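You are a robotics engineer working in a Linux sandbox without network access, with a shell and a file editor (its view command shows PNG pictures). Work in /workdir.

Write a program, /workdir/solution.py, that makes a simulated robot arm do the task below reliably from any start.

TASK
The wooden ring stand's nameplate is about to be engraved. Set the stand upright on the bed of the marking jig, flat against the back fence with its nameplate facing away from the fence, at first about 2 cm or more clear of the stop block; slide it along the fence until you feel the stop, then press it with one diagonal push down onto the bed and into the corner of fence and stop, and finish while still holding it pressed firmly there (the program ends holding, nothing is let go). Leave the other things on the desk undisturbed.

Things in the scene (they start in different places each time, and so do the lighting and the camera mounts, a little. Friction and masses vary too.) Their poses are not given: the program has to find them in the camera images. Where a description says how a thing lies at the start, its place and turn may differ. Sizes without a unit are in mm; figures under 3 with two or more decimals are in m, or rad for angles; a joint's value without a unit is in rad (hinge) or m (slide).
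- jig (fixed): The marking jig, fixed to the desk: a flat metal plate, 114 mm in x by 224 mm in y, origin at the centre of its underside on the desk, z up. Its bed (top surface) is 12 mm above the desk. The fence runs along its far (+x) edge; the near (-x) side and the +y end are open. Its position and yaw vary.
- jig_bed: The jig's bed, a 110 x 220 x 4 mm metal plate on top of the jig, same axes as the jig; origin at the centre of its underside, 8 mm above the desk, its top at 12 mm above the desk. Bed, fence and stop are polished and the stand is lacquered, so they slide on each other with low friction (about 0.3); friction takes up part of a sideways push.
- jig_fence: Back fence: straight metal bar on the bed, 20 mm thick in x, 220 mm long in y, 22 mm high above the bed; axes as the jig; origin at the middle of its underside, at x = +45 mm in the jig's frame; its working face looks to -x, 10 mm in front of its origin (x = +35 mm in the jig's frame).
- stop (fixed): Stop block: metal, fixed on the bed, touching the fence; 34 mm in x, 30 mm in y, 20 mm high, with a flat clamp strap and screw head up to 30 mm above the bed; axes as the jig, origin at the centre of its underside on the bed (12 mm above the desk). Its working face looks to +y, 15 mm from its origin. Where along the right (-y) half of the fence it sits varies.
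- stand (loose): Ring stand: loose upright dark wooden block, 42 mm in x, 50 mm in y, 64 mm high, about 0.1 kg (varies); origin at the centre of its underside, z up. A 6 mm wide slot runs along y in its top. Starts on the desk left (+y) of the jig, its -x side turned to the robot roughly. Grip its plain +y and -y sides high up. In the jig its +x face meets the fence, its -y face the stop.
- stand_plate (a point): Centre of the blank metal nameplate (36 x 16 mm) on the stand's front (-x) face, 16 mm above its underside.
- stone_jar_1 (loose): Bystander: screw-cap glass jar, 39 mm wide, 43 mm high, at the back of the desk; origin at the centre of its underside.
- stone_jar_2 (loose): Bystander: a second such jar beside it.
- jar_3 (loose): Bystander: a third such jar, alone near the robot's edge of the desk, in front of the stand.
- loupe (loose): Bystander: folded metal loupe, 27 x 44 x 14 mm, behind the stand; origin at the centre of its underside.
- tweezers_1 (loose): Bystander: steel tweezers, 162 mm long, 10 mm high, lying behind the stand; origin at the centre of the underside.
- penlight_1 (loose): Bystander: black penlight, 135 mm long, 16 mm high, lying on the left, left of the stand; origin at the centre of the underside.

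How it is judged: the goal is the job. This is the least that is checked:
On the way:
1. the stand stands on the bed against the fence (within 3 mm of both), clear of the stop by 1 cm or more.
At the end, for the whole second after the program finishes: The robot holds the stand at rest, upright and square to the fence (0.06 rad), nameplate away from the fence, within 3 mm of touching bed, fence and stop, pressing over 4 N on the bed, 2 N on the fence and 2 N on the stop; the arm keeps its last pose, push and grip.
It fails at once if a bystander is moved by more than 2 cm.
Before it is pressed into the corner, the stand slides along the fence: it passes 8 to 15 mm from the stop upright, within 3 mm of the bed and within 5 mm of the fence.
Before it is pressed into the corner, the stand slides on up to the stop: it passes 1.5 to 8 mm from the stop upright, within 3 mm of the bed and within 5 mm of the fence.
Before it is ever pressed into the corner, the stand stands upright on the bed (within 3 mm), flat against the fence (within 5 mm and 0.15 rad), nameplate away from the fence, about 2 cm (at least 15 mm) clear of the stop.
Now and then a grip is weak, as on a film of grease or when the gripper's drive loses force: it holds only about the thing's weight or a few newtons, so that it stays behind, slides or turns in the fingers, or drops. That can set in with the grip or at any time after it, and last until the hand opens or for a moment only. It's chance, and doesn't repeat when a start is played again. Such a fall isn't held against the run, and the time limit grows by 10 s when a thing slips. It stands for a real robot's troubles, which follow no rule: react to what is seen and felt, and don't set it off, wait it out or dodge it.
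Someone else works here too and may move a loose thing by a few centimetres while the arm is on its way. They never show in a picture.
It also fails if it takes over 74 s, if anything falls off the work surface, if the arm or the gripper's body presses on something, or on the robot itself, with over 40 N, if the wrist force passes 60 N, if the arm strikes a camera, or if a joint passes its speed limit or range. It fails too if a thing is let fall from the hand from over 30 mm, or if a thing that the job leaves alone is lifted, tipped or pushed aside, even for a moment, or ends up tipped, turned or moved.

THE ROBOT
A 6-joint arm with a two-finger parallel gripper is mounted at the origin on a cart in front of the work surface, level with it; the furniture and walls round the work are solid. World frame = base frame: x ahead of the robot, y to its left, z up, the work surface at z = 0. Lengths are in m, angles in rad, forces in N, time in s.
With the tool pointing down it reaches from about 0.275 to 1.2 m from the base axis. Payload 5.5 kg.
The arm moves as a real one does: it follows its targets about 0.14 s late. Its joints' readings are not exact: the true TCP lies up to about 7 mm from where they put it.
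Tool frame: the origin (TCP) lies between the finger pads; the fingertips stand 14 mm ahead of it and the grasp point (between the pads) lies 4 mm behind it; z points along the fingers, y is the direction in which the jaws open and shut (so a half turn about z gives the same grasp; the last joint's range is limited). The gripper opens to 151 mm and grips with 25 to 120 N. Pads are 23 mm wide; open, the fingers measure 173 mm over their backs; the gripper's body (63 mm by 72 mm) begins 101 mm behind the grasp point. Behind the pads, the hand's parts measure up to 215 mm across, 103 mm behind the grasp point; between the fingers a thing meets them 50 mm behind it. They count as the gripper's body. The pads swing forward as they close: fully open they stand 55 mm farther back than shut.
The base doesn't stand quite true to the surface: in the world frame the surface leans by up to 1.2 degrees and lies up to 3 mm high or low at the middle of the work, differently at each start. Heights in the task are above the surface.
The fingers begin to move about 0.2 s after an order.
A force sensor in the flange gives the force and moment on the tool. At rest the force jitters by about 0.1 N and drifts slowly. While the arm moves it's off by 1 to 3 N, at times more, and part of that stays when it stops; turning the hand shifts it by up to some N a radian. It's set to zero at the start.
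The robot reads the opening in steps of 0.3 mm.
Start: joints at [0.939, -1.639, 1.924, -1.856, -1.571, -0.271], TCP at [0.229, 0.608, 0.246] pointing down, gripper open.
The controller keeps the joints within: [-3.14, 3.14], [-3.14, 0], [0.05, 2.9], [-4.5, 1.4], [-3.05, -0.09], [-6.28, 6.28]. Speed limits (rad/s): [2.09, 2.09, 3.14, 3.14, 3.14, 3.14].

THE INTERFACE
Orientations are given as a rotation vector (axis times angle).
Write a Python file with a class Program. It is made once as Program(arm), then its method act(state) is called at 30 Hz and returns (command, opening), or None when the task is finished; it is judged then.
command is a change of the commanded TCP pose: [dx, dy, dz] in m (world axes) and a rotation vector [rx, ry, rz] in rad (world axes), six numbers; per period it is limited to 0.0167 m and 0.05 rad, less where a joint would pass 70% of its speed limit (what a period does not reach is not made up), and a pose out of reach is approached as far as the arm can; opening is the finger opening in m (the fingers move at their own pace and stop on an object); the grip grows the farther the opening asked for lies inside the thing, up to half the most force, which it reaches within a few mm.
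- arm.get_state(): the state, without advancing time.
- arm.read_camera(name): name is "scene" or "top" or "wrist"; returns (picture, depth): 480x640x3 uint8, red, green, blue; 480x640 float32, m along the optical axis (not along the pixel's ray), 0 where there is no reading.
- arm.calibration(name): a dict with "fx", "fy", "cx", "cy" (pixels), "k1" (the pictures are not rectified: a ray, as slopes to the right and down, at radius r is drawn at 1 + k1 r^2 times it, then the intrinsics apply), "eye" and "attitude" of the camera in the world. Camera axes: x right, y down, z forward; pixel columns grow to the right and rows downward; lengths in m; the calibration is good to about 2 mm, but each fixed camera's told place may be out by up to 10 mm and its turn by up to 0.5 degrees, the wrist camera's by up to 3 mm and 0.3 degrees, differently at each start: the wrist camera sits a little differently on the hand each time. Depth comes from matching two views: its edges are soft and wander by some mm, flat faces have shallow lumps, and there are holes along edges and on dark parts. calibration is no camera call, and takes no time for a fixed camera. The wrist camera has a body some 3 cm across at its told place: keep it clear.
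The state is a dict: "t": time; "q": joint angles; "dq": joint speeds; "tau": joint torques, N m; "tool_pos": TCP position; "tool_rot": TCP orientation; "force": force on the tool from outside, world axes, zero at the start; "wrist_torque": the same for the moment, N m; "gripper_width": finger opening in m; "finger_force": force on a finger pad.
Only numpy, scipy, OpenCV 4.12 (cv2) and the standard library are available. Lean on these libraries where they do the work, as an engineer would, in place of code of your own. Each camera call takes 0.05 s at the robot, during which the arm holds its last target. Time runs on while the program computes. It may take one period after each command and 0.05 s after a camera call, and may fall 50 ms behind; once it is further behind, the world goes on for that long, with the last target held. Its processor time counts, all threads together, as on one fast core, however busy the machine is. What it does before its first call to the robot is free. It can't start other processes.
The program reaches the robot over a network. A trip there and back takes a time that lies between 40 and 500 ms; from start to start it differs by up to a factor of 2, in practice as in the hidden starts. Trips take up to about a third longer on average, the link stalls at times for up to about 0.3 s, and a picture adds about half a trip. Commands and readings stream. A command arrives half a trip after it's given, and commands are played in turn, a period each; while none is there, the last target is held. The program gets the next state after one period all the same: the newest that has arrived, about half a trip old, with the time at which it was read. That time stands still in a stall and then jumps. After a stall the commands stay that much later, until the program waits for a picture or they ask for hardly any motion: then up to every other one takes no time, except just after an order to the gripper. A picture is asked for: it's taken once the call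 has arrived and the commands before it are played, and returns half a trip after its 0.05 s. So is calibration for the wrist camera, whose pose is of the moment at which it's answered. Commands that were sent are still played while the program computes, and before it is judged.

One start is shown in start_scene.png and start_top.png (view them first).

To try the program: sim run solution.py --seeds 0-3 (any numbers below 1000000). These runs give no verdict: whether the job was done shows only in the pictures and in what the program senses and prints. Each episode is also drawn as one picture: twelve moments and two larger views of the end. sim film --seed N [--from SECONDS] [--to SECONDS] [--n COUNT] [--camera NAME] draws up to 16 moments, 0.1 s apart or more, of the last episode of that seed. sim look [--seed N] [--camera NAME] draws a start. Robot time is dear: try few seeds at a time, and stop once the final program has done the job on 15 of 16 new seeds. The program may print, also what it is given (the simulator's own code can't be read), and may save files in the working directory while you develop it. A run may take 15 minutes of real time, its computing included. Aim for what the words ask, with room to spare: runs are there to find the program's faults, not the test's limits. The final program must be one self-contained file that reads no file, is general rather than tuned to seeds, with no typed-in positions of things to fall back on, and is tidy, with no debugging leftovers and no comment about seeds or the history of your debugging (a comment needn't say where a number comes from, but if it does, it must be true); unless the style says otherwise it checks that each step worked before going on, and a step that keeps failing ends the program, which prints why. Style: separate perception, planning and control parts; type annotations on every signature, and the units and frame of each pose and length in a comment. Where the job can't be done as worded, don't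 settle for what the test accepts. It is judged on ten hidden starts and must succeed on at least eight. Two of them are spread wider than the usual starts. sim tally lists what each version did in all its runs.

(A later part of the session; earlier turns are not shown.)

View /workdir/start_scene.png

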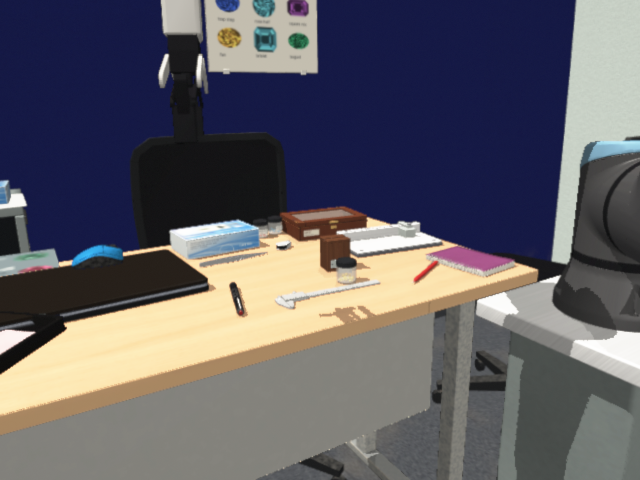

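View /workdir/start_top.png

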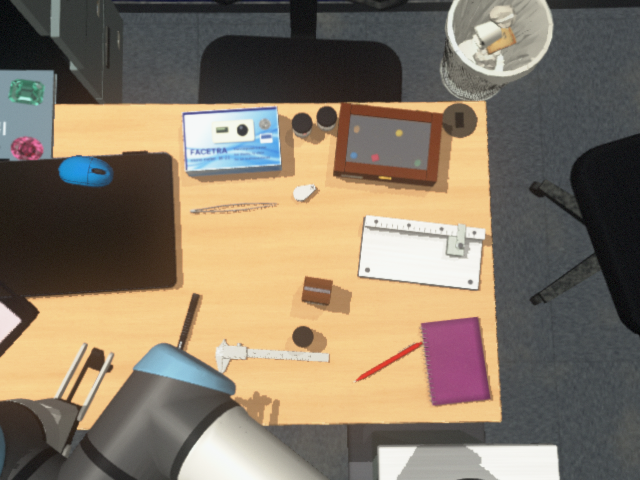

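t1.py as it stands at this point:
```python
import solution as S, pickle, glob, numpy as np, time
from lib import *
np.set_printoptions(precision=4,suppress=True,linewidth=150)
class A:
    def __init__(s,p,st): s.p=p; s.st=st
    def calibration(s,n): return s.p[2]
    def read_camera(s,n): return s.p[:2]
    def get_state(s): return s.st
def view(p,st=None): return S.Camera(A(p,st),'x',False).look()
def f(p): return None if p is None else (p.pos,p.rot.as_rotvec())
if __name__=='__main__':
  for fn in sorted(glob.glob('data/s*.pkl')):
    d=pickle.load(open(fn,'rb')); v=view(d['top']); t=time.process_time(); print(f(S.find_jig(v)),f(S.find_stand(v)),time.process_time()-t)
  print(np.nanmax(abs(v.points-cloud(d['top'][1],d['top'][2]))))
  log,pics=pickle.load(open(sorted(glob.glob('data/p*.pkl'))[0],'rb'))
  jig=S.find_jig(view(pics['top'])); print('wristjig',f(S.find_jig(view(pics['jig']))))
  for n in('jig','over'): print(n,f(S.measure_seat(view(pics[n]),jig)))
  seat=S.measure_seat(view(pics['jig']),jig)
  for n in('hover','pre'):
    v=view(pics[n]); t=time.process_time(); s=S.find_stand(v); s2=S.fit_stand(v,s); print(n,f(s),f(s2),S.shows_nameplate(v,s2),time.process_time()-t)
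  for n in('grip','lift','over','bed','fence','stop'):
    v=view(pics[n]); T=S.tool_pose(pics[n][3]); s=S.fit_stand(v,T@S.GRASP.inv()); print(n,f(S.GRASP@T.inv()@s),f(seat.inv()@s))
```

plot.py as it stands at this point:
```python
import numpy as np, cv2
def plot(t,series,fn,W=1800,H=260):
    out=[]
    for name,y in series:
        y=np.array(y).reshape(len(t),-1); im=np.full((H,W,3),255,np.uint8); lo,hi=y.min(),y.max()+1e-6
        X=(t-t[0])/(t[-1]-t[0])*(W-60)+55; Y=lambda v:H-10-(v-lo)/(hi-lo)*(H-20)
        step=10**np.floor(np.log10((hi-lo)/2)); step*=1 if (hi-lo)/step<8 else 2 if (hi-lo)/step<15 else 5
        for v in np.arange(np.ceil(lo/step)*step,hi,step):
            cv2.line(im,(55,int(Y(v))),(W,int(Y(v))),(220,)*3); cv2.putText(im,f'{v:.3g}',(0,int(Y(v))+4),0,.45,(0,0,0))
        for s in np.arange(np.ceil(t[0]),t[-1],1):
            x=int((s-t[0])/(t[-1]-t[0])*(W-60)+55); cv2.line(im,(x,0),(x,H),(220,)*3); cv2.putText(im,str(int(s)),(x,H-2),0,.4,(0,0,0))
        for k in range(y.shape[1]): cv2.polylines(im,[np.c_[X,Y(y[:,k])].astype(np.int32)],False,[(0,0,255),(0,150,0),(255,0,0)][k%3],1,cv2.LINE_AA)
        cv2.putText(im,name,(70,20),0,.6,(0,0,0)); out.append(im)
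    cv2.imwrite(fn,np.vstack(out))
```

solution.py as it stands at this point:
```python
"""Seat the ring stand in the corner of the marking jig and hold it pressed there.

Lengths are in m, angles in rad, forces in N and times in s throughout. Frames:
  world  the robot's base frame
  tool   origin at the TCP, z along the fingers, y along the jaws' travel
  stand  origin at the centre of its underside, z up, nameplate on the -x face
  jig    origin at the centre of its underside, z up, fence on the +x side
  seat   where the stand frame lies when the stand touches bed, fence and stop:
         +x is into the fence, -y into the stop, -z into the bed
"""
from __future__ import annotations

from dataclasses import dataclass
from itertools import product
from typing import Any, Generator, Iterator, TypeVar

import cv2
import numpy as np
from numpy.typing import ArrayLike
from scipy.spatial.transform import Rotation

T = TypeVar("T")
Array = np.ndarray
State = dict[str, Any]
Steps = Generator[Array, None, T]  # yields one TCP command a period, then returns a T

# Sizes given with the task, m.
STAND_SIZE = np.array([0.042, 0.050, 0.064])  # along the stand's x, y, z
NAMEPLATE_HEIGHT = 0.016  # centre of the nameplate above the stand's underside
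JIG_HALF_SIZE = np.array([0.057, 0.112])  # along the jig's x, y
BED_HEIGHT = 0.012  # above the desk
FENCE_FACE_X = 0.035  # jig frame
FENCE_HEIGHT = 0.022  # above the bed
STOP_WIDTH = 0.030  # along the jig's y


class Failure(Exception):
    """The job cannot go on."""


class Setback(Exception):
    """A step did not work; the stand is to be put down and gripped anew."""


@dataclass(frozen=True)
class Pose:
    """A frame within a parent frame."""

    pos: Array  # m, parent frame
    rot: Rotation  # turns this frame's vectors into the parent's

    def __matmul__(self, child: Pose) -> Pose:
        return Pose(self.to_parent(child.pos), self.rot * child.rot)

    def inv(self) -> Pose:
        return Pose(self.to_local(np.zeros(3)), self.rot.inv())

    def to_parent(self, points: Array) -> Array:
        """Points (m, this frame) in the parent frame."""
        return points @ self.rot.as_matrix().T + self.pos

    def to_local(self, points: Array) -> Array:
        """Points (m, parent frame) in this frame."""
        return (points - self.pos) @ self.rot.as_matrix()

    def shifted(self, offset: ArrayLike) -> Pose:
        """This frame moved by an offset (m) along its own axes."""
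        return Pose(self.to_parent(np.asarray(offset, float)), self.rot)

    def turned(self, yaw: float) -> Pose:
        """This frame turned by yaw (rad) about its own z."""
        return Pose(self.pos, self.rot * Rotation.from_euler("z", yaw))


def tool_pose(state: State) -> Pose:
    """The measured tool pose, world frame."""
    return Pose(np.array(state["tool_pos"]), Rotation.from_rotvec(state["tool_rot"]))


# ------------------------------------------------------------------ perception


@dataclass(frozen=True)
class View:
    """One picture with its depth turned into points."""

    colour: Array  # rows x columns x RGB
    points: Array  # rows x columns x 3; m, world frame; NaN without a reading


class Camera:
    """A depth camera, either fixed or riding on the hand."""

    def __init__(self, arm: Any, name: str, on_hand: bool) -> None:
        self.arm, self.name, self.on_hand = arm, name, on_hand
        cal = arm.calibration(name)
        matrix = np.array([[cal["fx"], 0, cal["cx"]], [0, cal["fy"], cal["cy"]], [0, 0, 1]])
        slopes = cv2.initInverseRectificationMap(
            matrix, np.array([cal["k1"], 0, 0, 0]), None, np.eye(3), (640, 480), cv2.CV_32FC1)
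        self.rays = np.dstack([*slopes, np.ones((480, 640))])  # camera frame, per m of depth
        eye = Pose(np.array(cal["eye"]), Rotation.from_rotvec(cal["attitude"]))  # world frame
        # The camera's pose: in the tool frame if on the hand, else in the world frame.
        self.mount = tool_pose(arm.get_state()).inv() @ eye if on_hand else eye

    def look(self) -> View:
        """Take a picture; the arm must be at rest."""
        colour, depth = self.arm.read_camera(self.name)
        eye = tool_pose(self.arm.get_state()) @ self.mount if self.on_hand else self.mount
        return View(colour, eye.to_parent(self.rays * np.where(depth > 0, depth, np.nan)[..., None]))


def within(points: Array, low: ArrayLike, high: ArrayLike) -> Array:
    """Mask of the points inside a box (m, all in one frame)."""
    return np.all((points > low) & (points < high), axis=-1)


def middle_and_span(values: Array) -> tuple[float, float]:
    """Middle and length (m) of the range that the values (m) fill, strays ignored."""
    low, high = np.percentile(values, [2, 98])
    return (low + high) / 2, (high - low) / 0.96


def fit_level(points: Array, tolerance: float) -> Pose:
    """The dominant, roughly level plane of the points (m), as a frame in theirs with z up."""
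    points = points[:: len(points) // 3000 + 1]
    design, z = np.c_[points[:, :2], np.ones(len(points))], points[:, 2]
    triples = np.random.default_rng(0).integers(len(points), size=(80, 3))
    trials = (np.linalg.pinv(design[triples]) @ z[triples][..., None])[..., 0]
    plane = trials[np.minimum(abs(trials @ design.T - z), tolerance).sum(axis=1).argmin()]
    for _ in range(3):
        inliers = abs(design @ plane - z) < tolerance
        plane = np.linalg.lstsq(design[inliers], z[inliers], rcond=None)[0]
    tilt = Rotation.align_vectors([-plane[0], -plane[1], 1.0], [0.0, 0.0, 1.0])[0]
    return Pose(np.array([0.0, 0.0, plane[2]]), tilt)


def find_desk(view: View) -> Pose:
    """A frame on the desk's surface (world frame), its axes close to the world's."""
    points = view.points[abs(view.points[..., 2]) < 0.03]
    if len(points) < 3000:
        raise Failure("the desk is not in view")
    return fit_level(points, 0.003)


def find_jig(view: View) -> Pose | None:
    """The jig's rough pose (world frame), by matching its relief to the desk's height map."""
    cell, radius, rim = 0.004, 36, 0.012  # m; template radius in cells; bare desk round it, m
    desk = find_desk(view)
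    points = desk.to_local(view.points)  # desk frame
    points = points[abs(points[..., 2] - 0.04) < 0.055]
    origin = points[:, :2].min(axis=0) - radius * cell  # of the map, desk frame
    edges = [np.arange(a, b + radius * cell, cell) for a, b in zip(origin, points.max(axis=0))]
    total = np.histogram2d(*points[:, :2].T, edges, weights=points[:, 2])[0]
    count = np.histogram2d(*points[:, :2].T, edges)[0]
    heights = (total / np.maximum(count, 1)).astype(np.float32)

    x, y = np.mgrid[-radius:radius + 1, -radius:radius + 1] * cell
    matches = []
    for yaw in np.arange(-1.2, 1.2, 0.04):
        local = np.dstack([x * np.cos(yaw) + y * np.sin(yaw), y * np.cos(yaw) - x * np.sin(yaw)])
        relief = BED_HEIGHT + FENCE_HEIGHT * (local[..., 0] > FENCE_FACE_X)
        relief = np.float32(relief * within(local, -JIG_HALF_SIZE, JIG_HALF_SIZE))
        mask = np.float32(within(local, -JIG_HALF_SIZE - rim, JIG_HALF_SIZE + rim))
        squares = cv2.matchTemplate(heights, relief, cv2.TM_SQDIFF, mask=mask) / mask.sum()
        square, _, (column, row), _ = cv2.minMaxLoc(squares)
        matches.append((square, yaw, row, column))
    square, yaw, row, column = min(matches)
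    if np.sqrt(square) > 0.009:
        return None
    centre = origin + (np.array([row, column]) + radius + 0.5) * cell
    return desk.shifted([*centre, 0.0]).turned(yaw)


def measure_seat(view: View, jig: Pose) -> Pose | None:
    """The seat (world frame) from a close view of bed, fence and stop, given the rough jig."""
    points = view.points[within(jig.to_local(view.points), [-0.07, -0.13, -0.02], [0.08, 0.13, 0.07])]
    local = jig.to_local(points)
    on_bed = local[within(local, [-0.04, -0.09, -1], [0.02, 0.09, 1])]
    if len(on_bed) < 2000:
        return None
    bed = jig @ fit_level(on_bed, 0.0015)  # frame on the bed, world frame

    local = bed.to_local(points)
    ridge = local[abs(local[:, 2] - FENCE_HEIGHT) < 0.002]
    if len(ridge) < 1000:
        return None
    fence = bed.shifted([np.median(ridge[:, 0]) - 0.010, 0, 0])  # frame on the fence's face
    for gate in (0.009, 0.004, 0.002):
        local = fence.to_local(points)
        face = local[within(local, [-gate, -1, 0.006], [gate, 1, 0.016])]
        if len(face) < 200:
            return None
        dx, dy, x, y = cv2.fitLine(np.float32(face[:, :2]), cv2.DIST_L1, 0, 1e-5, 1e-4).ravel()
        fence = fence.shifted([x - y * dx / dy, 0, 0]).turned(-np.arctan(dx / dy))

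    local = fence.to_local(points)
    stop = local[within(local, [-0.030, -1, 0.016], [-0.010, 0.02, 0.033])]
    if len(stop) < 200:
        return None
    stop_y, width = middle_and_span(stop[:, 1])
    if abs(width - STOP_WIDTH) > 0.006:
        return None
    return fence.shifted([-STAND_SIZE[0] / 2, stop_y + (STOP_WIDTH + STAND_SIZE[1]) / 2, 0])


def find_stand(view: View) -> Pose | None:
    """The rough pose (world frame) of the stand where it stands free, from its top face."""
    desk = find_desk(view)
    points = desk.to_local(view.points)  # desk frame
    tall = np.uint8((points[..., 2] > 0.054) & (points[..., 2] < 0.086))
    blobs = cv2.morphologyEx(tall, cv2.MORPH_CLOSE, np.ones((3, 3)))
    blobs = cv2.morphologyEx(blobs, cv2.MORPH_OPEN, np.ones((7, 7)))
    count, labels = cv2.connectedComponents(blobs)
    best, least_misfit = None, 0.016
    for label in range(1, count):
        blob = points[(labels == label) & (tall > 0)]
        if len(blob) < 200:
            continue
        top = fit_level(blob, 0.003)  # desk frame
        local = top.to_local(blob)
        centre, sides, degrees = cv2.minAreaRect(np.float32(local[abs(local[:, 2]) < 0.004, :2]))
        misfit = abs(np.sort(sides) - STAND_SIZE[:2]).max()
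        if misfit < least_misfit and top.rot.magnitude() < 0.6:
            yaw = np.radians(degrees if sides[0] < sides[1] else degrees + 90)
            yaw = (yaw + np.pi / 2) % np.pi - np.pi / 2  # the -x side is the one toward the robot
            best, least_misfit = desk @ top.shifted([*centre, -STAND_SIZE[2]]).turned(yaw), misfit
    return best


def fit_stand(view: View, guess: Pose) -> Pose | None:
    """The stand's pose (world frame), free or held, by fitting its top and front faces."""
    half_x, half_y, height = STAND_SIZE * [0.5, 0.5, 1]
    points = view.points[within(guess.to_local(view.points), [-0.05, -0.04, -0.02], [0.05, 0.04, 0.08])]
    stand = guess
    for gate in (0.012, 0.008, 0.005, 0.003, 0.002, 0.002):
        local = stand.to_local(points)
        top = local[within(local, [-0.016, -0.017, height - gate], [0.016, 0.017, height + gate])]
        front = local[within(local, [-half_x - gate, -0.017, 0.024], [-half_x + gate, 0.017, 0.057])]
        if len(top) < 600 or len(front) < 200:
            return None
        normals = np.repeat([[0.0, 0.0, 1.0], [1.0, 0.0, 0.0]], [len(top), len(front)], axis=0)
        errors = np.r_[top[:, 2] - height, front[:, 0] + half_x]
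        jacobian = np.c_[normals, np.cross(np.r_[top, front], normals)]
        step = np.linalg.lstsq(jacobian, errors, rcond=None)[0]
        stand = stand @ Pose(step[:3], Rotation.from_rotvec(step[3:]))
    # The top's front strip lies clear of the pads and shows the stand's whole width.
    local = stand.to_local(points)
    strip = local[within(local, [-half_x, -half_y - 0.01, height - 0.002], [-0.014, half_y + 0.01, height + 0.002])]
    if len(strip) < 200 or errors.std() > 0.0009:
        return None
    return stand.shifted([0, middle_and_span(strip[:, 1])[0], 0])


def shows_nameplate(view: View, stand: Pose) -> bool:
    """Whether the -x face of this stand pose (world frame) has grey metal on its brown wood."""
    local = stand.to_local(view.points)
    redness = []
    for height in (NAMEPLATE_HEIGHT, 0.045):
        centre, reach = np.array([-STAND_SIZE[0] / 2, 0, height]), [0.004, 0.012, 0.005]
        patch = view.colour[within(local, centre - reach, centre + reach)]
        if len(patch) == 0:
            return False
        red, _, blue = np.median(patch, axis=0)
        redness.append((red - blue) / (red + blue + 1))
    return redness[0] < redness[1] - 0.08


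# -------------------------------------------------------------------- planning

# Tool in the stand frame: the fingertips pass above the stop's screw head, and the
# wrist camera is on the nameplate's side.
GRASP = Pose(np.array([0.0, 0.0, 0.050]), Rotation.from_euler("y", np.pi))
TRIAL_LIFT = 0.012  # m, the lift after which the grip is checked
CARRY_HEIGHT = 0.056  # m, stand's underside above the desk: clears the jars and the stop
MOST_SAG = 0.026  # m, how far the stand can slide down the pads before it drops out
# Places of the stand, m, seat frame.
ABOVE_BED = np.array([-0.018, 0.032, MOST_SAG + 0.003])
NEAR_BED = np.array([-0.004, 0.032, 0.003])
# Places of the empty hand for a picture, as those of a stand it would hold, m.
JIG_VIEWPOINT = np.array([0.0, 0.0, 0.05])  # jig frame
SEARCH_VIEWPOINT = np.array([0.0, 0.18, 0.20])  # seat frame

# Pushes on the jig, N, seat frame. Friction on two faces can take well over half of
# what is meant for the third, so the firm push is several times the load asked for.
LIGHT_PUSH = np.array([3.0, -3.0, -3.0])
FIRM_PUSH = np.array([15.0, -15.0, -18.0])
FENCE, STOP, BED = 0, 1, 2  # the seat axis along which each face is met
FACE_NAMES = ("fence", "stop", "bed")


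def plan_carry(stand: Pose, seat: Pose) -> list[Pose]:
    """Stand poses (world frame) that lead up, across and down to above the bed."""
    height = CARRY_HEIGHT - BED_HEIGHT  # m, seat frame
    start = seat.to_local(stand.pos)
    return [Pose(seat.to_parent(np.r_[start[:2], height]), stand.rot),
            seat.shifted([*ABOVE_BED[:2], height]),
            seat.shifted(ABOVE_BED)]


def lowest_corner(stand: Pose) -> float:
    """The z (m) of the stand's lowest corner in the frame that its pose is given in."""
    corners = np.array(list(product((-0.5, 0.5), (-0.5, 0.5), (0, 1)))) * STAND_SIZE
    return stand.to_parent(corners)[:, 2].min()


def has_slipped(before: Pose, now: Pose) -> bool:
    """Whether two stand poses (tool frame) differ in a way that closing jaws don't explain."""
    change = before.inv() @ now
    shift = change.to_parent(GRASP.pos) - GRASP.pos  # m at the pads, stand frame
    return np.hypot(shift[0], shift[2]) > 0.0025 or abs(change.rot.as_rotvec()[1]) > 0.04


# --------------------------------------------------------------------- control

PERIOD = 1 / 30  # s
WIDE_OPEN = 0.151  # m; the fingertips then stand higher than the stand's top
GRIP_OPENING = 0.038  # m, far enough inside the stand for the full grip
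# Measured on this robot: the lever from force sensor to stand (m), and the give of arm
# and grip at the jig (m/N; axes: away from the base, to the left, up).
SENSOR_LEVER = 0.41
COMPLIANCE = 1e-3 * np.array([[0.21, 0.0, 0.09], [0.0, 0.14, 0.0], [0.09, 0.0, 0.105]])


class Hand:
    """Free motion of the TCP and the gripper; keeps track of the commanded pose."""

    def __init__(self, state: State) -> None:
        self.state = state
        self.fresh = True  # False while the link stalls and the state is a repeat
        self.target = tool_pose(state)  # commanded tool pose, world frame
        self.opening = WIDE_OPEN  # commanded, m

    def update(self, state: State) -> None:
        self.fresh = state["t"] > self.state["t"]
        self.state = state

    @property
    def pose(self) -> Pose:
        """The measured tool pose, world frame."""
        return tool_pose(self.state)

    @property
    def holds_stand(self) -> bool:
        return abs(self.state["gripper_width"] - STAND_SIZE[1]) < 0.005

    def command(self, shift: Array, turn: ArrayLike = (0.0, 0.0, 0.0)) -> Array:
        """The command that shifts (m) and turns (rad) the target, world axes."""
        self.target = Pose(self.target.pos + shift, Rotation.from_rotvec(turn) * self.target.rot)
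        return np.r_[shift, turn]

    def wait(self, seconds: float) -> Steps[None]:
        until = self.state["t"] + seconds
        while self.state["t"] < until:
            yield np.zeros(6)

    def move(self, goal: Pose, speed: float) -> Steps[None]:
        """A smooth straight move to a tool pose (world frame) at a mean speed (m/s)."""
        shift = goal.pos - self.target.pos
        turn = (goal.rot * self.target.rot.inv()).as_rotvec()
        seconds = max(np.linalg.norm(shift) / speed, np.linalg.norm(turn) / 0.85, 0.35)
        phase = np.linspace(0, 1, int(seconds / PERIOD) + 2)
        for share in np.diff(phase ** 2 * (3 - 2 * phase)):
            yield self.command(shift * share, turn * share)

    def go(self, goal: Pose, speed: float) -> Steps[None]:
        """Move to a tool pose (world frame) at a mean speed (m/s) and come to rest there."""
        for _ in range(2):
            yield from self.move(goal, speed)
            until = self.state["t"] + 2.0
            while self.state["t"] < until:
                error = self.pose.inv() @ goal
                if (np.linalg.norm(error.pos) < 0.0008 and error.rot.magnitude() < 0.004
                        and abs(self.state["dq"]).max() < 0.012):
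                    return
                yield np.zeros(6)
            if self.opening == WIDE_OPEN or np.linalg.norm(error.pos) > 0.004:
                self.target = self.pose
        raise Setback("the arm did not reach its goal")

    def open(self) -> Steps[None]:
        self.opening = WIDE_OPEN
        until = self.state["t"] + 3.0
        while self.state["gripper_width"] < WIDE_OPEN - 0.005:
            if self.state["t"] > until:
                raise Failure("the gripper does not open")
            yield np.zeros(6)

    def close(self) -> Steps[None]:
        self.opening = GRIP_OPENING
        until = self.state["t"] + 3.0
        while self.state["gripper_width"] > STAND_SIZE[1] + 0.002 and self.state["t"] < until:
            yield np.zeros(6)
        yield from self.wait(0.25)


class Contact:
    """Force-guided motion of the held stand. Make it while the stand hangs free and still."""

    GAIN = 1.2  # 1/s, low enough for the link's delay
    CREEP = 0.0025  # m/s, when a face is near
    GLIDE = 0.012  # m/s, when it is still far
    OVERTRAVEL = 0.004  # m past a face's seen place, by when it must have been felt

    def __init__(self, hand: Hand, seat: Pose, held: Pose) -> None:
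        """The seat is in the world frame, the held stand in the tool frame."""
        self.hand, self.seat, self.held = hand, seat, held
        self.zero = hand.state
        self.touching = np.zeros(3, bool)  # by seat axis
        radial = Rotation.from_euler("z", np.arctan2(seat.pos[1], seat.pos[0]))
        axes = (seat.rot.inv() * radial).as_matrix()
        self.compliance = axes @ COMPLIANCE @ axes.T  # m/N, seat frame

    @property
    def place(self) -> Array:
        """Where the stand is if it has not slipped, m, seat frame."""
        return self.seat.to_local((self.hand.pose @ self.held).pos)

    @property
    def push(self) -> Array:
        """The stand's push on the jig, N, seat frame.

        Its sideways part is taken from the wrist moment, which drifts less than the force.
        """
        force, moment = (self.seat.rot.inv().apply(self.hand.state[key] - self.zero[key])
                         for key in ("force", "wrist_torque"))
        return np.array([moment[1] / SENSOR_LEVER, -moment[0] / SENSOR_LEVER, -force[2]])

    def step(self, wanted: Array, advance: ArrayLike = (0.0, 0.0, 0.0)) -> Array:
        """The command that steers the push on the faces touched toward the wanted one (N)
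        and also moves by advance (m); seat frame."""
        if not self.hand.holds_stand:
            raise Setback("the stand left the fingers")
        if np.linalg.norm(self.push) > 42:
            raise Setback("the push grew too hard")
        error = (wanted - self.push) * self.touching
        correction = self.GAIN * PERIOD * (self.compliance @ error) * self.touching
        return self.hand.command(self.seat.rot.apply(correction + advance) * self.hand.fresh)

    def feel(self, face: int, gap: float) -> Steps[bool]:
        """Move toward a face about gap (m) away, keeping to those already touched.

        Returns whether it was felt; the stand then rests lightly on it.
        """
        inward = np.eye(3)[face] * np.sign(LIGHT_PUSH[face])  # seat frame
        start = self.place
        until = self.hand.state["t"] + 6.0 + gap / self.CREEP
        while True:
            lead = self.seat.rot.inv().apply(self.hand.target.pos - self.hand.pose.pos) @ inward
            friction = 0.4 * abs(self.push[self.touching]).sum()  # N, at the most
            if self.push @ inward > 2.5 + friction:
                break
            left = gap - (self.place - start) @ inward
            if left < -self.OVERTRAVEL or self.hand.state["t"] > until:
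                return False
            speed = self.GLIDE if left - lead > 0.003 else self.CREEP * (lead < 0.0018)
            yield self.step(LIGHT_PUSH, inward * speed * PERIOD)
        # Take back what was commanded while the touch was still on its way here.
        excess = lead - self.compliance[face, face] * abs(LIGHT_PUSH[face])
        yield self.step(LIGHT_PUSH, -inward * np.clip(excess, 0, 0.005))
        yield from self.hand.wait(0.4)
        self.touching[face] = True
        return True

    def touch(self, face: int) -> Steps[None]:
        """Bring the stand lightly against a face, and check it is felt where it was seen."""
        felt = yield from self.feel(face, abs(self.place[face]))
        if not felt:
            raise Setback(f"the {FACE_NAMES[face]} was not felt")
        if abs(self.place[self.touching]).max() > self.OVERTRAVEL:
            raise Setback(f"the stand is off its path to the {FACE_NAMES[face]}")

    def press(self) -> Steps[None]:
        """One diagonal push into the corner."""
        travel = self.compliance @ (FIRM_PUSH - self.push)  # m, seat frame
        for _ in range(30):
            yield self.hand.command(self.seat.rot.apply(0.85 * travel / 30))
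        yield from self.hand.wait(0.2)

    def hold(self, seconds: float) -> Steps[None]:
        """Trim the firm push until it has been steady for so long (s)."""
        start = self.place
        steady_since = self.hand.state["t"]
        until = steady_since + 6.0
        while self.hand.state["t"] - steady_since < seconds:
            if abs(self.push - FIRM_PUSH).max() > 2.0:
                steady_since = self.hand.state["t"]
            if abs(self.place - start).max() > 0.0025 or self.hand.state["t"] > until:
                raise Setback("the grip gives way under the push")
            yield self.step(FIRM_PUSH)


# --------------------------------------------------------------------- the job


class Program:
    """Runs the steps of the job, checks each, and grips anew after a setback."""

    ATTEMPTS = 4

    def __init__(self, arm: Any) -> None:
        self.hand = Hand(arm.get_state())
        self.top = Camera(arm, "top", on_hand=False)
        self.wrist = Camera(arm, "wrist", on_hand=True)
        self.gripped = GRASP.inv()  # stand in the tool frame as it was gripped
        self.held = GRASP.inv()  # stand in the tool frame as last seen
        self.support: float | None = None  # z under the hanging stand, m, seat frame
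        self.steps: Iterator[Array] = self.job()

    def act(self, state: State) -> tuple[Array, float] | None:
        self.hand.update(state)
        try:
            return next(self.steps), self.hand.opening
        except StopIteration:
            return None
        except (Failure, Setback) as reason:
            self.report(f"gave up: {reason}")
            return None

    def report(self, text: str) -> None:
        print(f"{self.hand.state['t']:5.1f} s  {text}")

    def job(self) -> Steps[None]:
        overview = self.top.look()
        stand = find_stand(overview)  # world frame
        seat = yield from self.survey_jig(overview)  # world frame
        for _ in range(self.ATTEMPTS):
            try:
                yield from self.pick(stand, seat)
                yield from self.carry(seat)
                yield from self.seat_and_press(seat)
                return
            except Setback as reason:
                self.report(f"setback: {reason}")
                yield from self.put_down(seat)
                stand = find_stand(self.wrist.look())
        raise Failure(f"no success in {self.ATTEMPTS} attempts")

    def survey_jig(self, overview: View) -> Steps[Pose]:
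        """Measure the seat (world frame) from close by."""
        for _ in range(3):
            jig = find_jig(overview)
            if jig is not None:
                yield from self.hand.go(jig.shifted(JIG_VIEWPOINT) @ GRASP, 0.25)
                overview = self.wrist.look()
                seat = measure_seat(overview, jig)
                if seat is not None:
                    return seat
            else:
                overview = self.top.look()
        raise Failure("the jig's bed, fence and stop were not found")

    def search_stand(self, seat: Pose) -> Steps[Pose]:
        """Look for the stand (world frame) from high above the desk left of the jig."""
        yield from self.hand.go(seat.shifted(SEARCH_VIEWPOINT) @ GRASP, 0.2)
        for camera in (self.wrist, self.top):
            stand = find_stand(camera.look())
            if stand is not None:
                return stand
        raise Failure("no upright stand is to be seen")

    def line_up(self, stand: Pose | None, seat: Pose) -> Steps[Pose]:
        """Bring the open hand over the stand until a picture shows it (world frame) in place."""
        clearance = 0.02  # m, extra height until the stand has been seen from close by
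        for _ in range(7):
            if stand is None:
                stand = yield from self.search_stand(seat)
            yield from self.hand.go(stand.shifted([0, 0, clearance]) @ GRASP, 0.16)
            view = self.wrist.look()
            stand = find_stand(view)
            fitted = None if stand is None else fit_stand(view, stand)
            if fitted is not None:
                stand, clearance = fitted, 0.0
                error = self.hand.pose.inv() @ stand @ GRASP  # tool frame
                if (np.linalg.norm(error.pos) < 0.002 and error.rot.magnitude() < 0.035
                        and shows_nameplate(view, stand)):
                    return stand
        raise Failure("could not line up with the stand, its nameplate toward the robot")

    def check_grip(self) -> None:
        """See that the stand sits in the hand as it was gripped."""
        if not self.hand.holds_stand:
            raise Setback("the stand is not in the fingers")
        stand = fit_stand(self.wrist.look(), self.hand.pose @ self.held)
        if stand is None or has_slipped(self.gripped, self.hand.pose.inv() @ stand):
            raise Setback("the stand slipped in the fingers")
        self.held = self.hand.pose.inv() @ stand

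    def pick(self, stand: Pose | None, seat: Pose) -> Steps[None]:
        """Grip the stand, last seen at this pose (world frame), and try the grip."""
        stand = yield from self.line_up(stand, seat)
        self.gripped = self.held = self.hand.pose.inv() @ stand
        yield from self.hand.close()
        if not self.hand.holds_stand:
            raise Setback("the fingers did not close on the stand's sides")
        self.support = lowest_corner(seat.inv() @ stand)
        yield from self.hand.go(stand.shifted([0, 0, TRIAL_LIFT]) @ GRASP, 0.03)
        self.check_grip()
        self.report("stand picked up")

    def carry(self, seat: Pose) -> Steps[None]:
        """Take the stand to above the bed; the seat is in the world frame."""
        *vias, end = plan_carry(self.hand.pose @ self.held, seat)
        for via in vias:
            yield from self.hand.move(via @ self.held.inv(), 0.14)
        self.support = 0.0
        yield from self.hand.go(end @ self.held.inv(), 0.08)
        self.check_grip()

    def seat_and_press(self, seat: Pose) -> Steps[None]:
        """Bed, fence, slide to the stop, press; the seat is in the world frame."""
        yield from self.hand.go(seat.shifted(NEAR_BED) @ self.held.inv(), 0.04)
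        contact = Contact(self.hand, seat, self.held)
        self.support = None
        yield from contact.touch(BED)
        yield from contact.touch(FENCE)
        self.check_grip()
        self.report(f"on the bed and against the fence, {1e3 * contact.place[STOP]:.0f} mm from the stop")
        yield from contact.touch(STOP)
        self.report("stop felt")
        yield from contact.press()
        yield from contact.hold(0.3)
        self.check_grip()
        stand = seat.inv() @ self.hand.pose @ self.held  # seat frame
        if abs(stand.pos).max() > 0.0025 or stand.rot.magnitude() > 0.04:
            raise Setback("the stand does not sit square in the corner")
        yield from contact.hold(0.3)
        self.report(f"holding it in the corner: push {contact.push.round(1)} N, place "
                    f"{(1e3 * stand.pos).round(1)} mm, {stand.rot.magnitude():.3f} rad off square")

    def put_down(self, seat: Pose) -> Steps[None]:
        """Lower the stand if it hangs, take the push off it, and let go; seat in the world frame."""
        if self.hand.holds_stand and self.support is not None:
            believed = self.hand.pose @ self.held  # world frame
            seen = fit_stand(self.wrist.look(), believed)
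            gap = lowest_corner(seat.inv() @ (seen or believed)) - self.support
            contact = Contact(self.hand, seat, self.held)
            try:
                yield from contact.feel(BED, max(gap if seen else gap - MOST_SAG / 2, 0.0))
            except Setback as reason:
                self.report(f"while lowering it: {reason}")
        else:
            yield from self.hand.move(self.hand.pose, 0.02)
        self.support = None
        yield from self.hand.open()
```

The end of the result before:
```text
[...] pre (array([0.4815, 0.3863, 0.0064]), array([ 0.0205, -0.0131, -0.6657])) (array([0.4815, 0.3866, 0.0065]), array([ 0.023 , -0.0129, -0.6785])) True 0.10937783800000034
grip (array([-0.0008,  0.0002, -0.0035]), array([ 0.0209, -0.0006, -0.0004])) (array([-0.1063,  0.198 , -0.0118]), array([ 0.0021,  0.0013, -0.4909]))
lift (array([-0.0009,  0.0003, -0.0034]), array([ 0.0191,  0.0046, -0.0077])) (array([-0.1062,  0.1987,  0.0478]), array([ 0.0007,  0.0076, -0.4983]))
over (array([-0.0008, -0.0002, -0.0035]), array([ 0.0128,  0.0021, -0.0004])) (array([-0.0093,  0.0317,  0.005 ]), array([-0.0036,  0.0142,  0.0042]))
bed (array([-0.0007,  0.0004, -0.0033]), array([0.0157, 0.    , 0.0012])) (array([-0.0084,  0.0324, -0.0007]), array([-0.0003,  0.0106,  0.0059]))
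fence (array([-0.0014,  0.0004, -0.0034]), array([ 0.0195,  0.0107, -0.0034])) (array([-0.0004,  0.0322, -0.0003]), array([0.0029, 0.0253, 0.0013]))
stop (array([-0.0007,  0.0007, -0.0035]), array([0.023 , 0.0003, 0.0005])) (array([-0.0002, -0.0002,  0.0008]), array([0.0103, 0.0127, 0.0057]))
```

```bash
cd /workdir; python3 - <<'E'
s=open('solution.py').read()
def rep(a,b):
    global s
    assert s.count(a)==1,a
    s=s.replace(a,b)
rep('''def fit_level(''','''def redness(colours: Array) -> float:
    """How far a list of RGB pixels leans to red: about 0.4 for the stand's wood, 0 for grey."""
    red, _, blue = np.median(colours, axis=0)
    return (red - blue) / (red + blue + 1)


def fit_level(''')
rep('''        blob = points[(labels == label) & (tall > 0)]
        if len(blob) < 200:
            continue
        top = fit_level(blob, 0.003)  # desk frame
''','''        pixels = (labels == label) & (tall > 0)
        blob = points[pixels]
        if len(blob) < 200 or redness(view.colour[pixels]) < 0.15:
            continue
        top = fit_level(blob, 0.003)  # desk frame
        if top.rot.magnitude() < 0.2:  # so slight a lean is not reliable on so small a face
            top = Pose(np.median(blob, axis=0), Rotation.identity())
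''')
rep('''    redness = []
''','''    reds = []
''')
rep('''        red, _, blue = np.median(patch, axis=0)
        redness.append((red - blue) / (red + blue + 1))
    return redness[0] < redness[1] - 0.08''','''        reds.append(redness(patch))
    return reds[0] < reds[1] - 0.08''')
rep('''            if self.opening == WIDE_OPEN or np.linalg.norm(error.pos) > 0.004:
                self.target = self.pose
''','''            if np.linalg.norm(error.pos) < 0.003 and error.rot.magnitude() < 0.01:
                return
            self.target = self.pose  # the controller drops what a period does not reach
''')
open('solution.py','w').write(s)
E
python3 t1.py | head -6
cat > dev.py <<'E'
import sys,pickle,time; sys.path.insert(0,'/workdir')
import numpy as np, solution as S
class Arm:
    def __init__(s,a): s.a=a; s.pics=[]
    def get_state(s): return s.a.get_state()
    def calibration(s,n): return s.a.calibration(n)
    def read_camera(s,n):
        r=s.a.read_camera(n); s.pics.append((n,r,s.a.get_state())); return r
class Program(S.Program):
    def __init__(s,arm):
        s.A=Arm(arm); s.log=[]; super().__init__(s.A)
    def act(s,st):
        s.log.append(dict(st,cmd=s.hand.target.pos.copy()))
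        r=super().act(st)
        if r is None:
            fn=f'/workdir/data/r{time.time():.2f}.pkl'; print(fn)
            pickle.dump((s.log,s.A.pics,[(c.rays,c.mount.pos,c.mount.rot.as_rotvec()) for c in (s.top,s.wrist)]),open(fn,'wb'))
        return r
E
cat > pl.py <<'E'
import sys,pickle,numpy as np,cv2
from plot import plot
log,pics,cams=pickle.load(open(sys.argv[1],'rb')); t0=float(sys.argv[2]) if len(sys.argv)>2 else 0
log=[l for l in log if l['t']>=t0]
t=np.array([l['t'] for l in log]); g=lambda k:np.array([l[k] for l in log])
plot(t,[('F',g('force')),('pos-end',np.clip((g('tool_pos')-g('tool_pos')[-1])*1e3,-6,6)),('grip',np.c_[g('finger_force'),g('gripper_width')*1e3]),('M/L',g('wrist_torque')[:,[1,0]]/.41*[-1,1])],'c.png')
ims=[cv2.putText(np.ascontiguousarray(p[1][0][::2,::2,::-1]),f"{p[2]['t']:.1f}",(5,20),0,.7,(0,255,255),2) for p in pics]
while len(ims)%5: ims.append(ims[0]*0)
cv2.imwrite('a.png',np.vstack([np.hstack(ims[i:i+5]) for i in range(0,len(ims),5)]))
E
sim run dev.py --seeds 0-2
```

```text
(array([ 0.535 ,  0.1692, -0.001 ]), array([ 0.0227, -0.0029, -0.2   ])) (array([0.4661, 0.3983, 0.0007]), array([ 0.0232,  0.0026, -0.6737])) 0.43885579899999994
(array([ 0.5075,  0.1207, -0.0042]), array([0.0081, 0.0215, 0.24  ])) (array([ 0.4176,  0.42  , -0.001 ]), array([ 0.003 ,  0.0227, -0.2185])) 0.39391739999999986
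(array([0.4997, 0.1078, 0.005 ]), array([ 0.0136,  0.0053, -0.24  ])) (array([0.4159, 0.3418, 0.0053]), array([ 0.0135,  0.0055, -0.2724])) 0.425912206
(array([0.5097, 0.1799, 0.0007]), array([-0.0014, -0.0214,  0.04  ])) (array([ 0.5042,  0.3738, -0.0004]), array([ 0.0016, -0.0214, -0.2439])) 0.42632320700000026
(array([ 0.4823,  0.0772, -0.0005]), array([-0.0009,  0.0134,  0.    ])) (array([ 0.4873,  0.2814, -0.0031]), array([0.001 , 0.0134, 0.2913])) 0.4021103650000004
(array([ 0.5184,  0.1254, -0.0031]), array([ 0.019 ,  0.0025, -0.12  ])) (array([ 0.5351,  0.4567, -0.0002]), array([ 0.0182,  0.0066, -0.555 ])) 0.42208389800000035
seed 0: ran (30.14 s, 0.64 s of it while the program computed)
  peaks (forces smoothed over 0.04 s; joint_speed as a share of its limit): {'wrist_N': 39.59, 'joint_speed': 0.57}
  printed:
     10.8 s  stand picked up
     19.6 s  on the bed and against the fence, 32 mm from the stop
     25.2 s  stop felt
     28.4 s  holding it in the corner: push [ 15.3 -14.7 -19.4] N, place [-0.4  0.3 -0.1] mm, 0.013 rad off square
    /workdir/data/r1799217828.31.pkl
seed 1: ran (50.67 s, 0.77 s of it while the program computed)
  peaks (forces smoothed over 0.04 s; joint_speed as a share of its limit): {'wrist_N': 44.03, 'joint_speed': 0.61}
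  printed:
     10.0 s  stand picked up
     19.1 s  on the bed and against the fence, 32 mm from the stop
     24.7 s  stop felt
     25.9 s  setback: the push grew too hard
     33.4 s  stand picked up
     40.9 s  on the bed and against the fence, 32 mm from the stop
     46.7 s  stop felt
     49.2 s  holding it in the corner: push [ 14.3 -14.5 -18. ] N, place [-0.3 -1.3 -0.2] mm, 0.009 rad off square
    /workdir/data/r1799217852.69.pkl
seed 2: ran (26.84 s, 0.6 s of it while the program computed)
  peaks (forces smoothed over 0.04 s; joint_speed as a share of its limit): {'wrist_N': 40.66, 'joint_speed': 0.59}; upsets: ['stand was moved 19 mm at 2.2 s']
  printed:
      9.3 s  stand picked up
     17.6 s  on the bed and against the fence, 32 mm from the stop
     22.8 s  stop felt
     25.4 s  holding it in the corner: push [ 13.9 -15.  -17.4] N, place [-0.5  0.1 -0.5] mm, 0.019 rad off square
    /workdir/data/r1799217825.31.pkl
seed 0 drawn, picture: /workdir/pics/film_10_0.png
seed 1 drawn, picture: /workdir/pics/film_10_1.png
seed 2 drawn, picture: /workdir/pics/film_10_2.png
3 run
```

```bash
cd /workdir; python3 pl.py data/r1799217852.69.pkl 8; cp c.png b.png;  python3 pl.py data/r1799217828.31.pkl 8
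```

View /workdir/b.png

View /workdir/c.png

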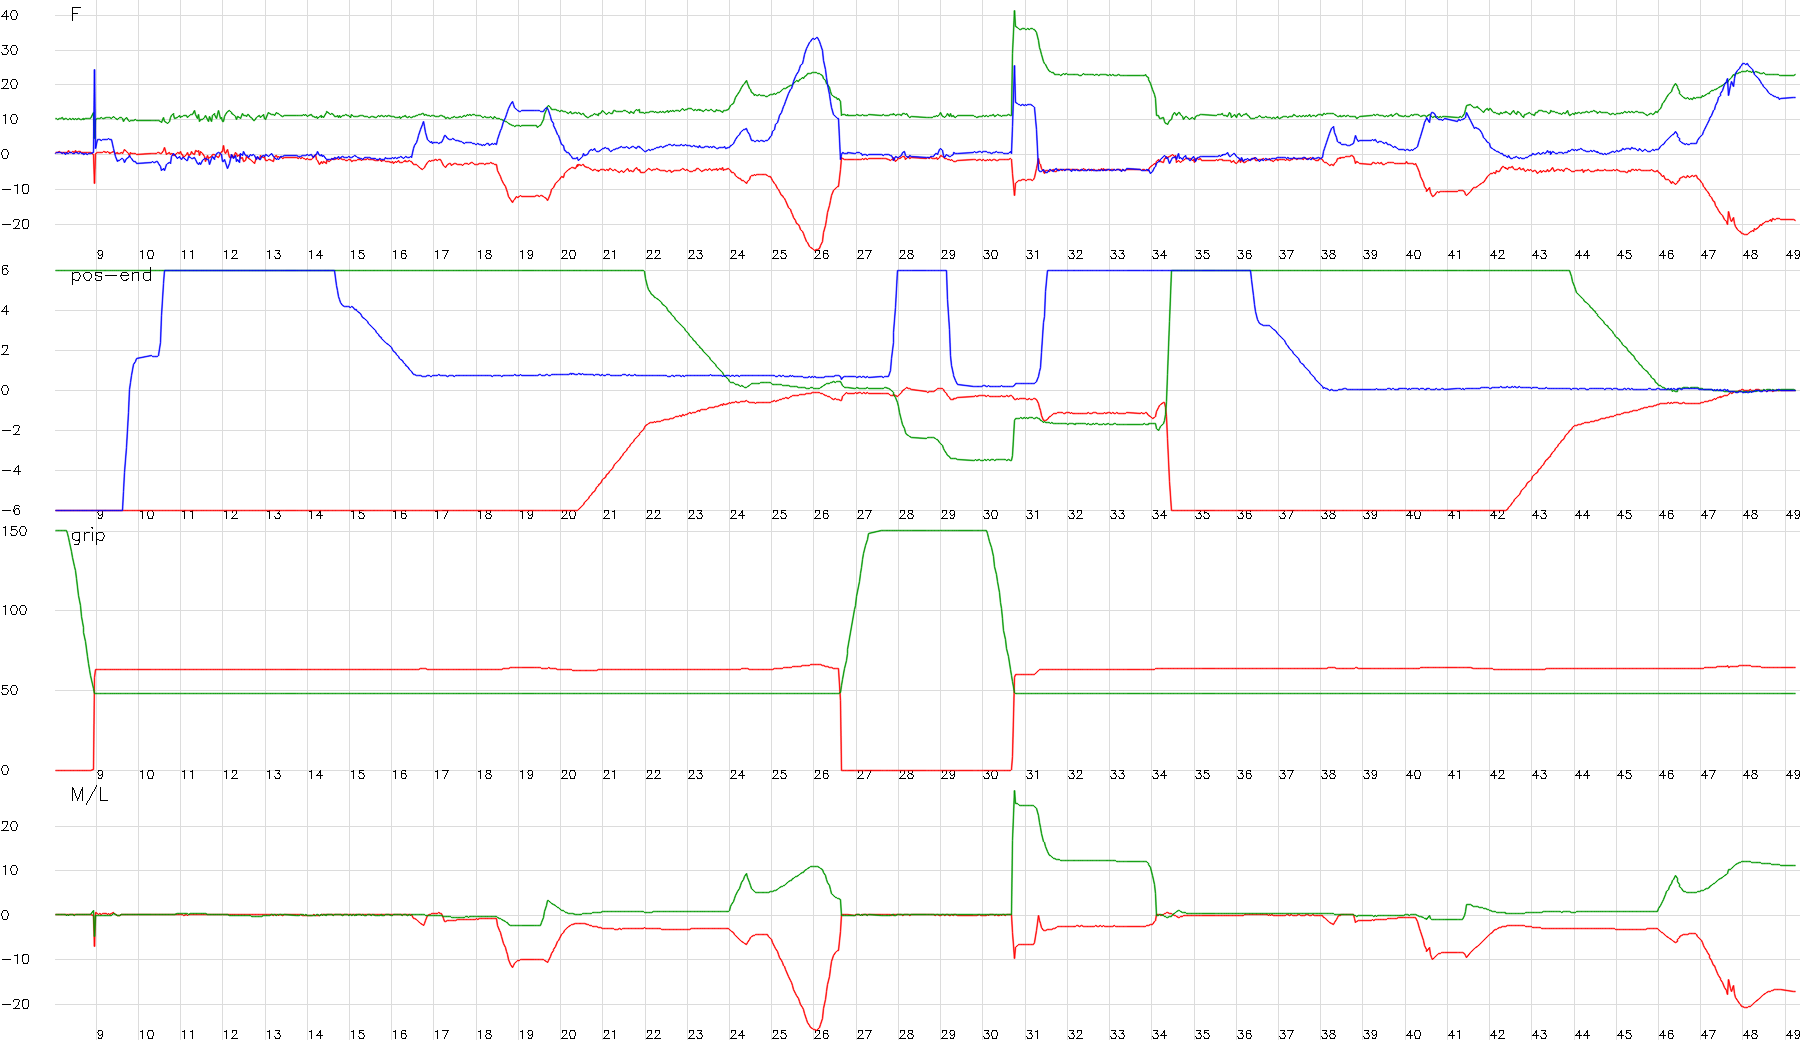

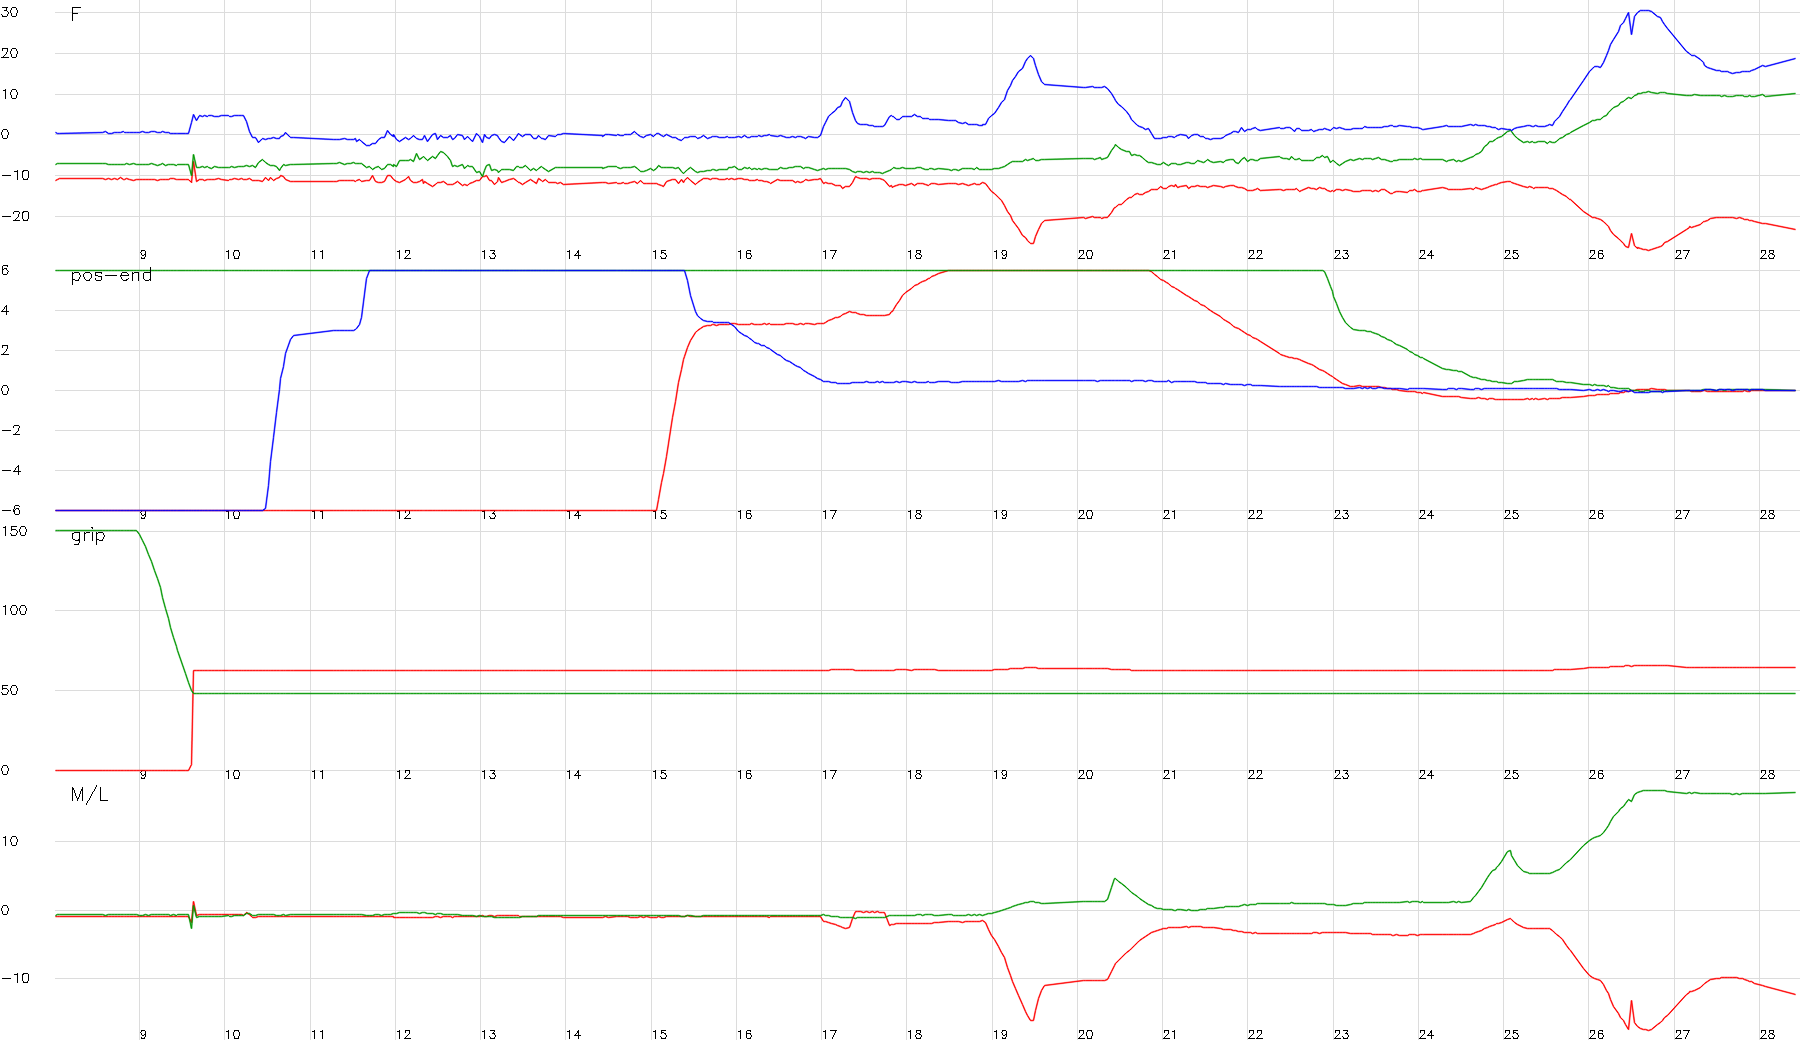

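```bash
cd /workdir; cat > idc.py <<'E'
import pickle,glob,numpy as np
from scipy.spatial.transform import Rotation as R
np.set_printoptions(precision=3,suppress=True,linewidth=150)
for fn in sorted(glob.glob('data/r*.pkl')):
    log,pics,_=pickle.load(open(fn,'rb')); g=lambda k:np.array([l[k] for l in log])
    t,P,C,F,M=g('t'),g('tool_pos'),g('cmd'),g('force'),g('wrist_torque')
    free=np.where((P[:,2]-P[-1,2]>.002))[0][-1]
    Rr=R.from_euler('z',np.arctan2(P[-1,1],P[-1,0])).as_matrix()
    F=F-F[free];M=M-M[free]; f=np.c_[M[:,1]/.41,-M[:,0]/.41,-F[:,2]]@Rr
    k=(t>t[-1]-3.2); best=[]
    for d in np.arange(.1,.6,.02):
        Cd=np.stack([np.interp(t-d,t,C[:,i]) for i in range(3)],1)
        A=np.c_[f[k],np.ones(k.sum())]; y=((Cd-P)@Rr)[k]*1e3
        X=np.linalg.lstsq(A,y,rcond=None)[0]; best.append(((A@X-y).std(),d))
    print(fn,min(best),'r',np.hypot(*P[-1,:2]))
    print(' end f',f[-1],'F',-F[-1]@Rr,'cmd-pos',(C[-1]-P[-1])@Rr*1e3, 'free', (C[free-12]-P[free-12])@Rr*1e3)
    i0=np.searchsorted(t,t[-1]-(2.7 if '28.31' not in fn else 3.3))
    for i in range(i0,len(t),8): print('   ',round(t[i],2),f[i],(C[i]-P[-1])@Rr*1e3,(P[i]-P[-1])@Rr*1e3)
E
python3 idc.py
```

```text
data/r1799217825.31.pkl (np.float64(0.03320951882244405), np.float64(0.22000000000000003)) r 0.5720127004367764
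 end f [  4.773 -19.865 -17.219] F [  5.696 -20.029 -17.219] cmd-pos [-0.134 -1.63  -0.259] free [ 0.087 -0.034 -0.575]
    22.69 [-0.437 -6.665 -1.665] [-0.113 -0.014  0.073] [-0.101  0.547  0.064]
    22.93 [-0.078 -6.289 -2.179] [-0.128 -0.29  -0.08 ] [-0.099  0.537  0.042]
    23.22 [ 2.421 -9.013 -8.53 ] [-0.153 -0.731 -0.324] [-0.067  0.372  0.006]
    23.49 [  5.764 -13.28  -16.693] [-0.178 -1.173 -0.569] [-0.005  0.218 -0.027]
    23.73 [  8.848 -17.237 -23.922] [-0.202 -1.614 -0.813] [ 0.075  0.048 -0.023]
    24.01 [ 12.297 -21.497 -32.099] [-0.205 -1.669 -0.844] [ 0.093 -0.068 -0.093]
    24.24 [ 12.326 -21.846 -32.21 ] [-0.247 -1.614 -0.551] [ 0.083 -0.085 -0.119]
    24.52 [  7.963 -20.58  -24.06 ] [-0.251 -1.593 -0.376] [ 0.043 -0.062 -0.031]
    24.8 [  5.025 -19.859 -18.541] [-0.198 -1.605 -0.281] [ 0.017 -0.028  0.008]
data/r1799217828.31.pkl (np.float64(0.04322370056427661), np.float64(0.3600000000000001)) r 0.5295722017952839
 end f [  7.18  -19.924 -18.898] F [  7.164 -20.714 -18.898] cmd-pos [ 0.034 -1.564 -0.157] free [ 0.058 -0.017 -0.895]
    25.12 [-0.913 -7.982 -1.811] [-0.298  0.05   0.107] [-0.373  0.535  0.077]
    25.41 [ 0.309 -6.321 -2.281] [-0.291 -0.268 -0.063] [-0.328  0.605  0.07 ]
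    25.69 [ 1.735 -7.658 -6.029] [-0.28  -0.692 -0.29 ] [-0.296  0.498  0.044]
    25.94 [  5.04  -11.63  -13.573] [-0.27  -1.116 -0.517] [-0.232  0.351 -0.011]
    26.22 [  8.041 -15.186 -20.877] [-0.259 -1.539 -0.744] [-0.183  0.248 -0.054]
    26.5 [  8.228 -18.873 -25.011] [-0.263 -1.542 -0.682] [-0.024  0.005 -0.048]
    26.73 [ 11.948 -21.422 -30.637] [-0.226 -1.508 -0.406] [ 0.043 -0.068 -0.088]
    26.92 [ 10.01  -20.829 -26.484] [-0.204 -1.472 -0.222] [-0.025 -0.04  -0.095]
    27.31 [  6.177 -19.677 -18.763] [-0.161 -1.478 -0.17 ] [-0.067  0.014 -0.029]
    27.56 [  4.79  -19.234 -15.809] [-0.09  -1.503 -0.148] [-0.049  0.044  0.022]
    27.82 [  5.017 -19.295 -15.806] [-0.012 -1.54  -0.155] [-0.023  0.038  0.035]
    28.42 [  7.18  -19.924 -18.898] [ 0.034 -1.564 -0.157] [0. 0. 0.]
data/r1799217852.69.pkl (np.float64(0.04018477853270471), np.float64(0.24000000000000002)) r 0.5468104954117515
 end f [ 14.822 -13.892 -17.451] F [ 14.744 -14.833 -17.451] cmd-pos [ 1.209 -1.279  0.537] free [ 0.115 -0.044 -0.644]
    46.54 [ 3.45  -6.311 -4.412] [-0.274 -0.268  0.274] [-0.651  0.209  0.044]
    46.82 [ 3.298 -5.478 -4.218] [-0.124 -0.409  0.237] [-0.647  0.245  0.063]
    47.1 [ 6.16  -6.676 -8.303] [ 0.177 -0.691  0.163] [-0.551  0.127  0.039]
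    47.35 [ 10.51   -9.136 -15.103] [ 0.477 -0.974  0.089] [-0.447  0.079 -0.008]
    47.63 [ 15.763 -12.165 -22.921] [ 0.778 -1.256  0.015] [-0.26  -0.026  0.002]
    47.91 [ 17.445 -14.925 -25.815] [ 0.853 -1.327 -0.004] [-0.049 -0.091 -0.091]
    48.18 [ 17.955 -15.215 -25.907] [ 0.957 -1.285  0.236] [-0.013 -0.074 -0.073]
    48.43 [ 15.94  -14.563 -21.366] [ 1.051 -1.258  0.422] [-0.03  -0.013 -0.053]
    48.71 [ 14.524 -13.999 -18.107] [ 1.139 -1.258  0.508] [-0.05   0.011 -0.037]
    49.23 [ 14.822 -13.892 -17.451] [ 1.209 -1.279  0.537] [0. 0. 0.]
```

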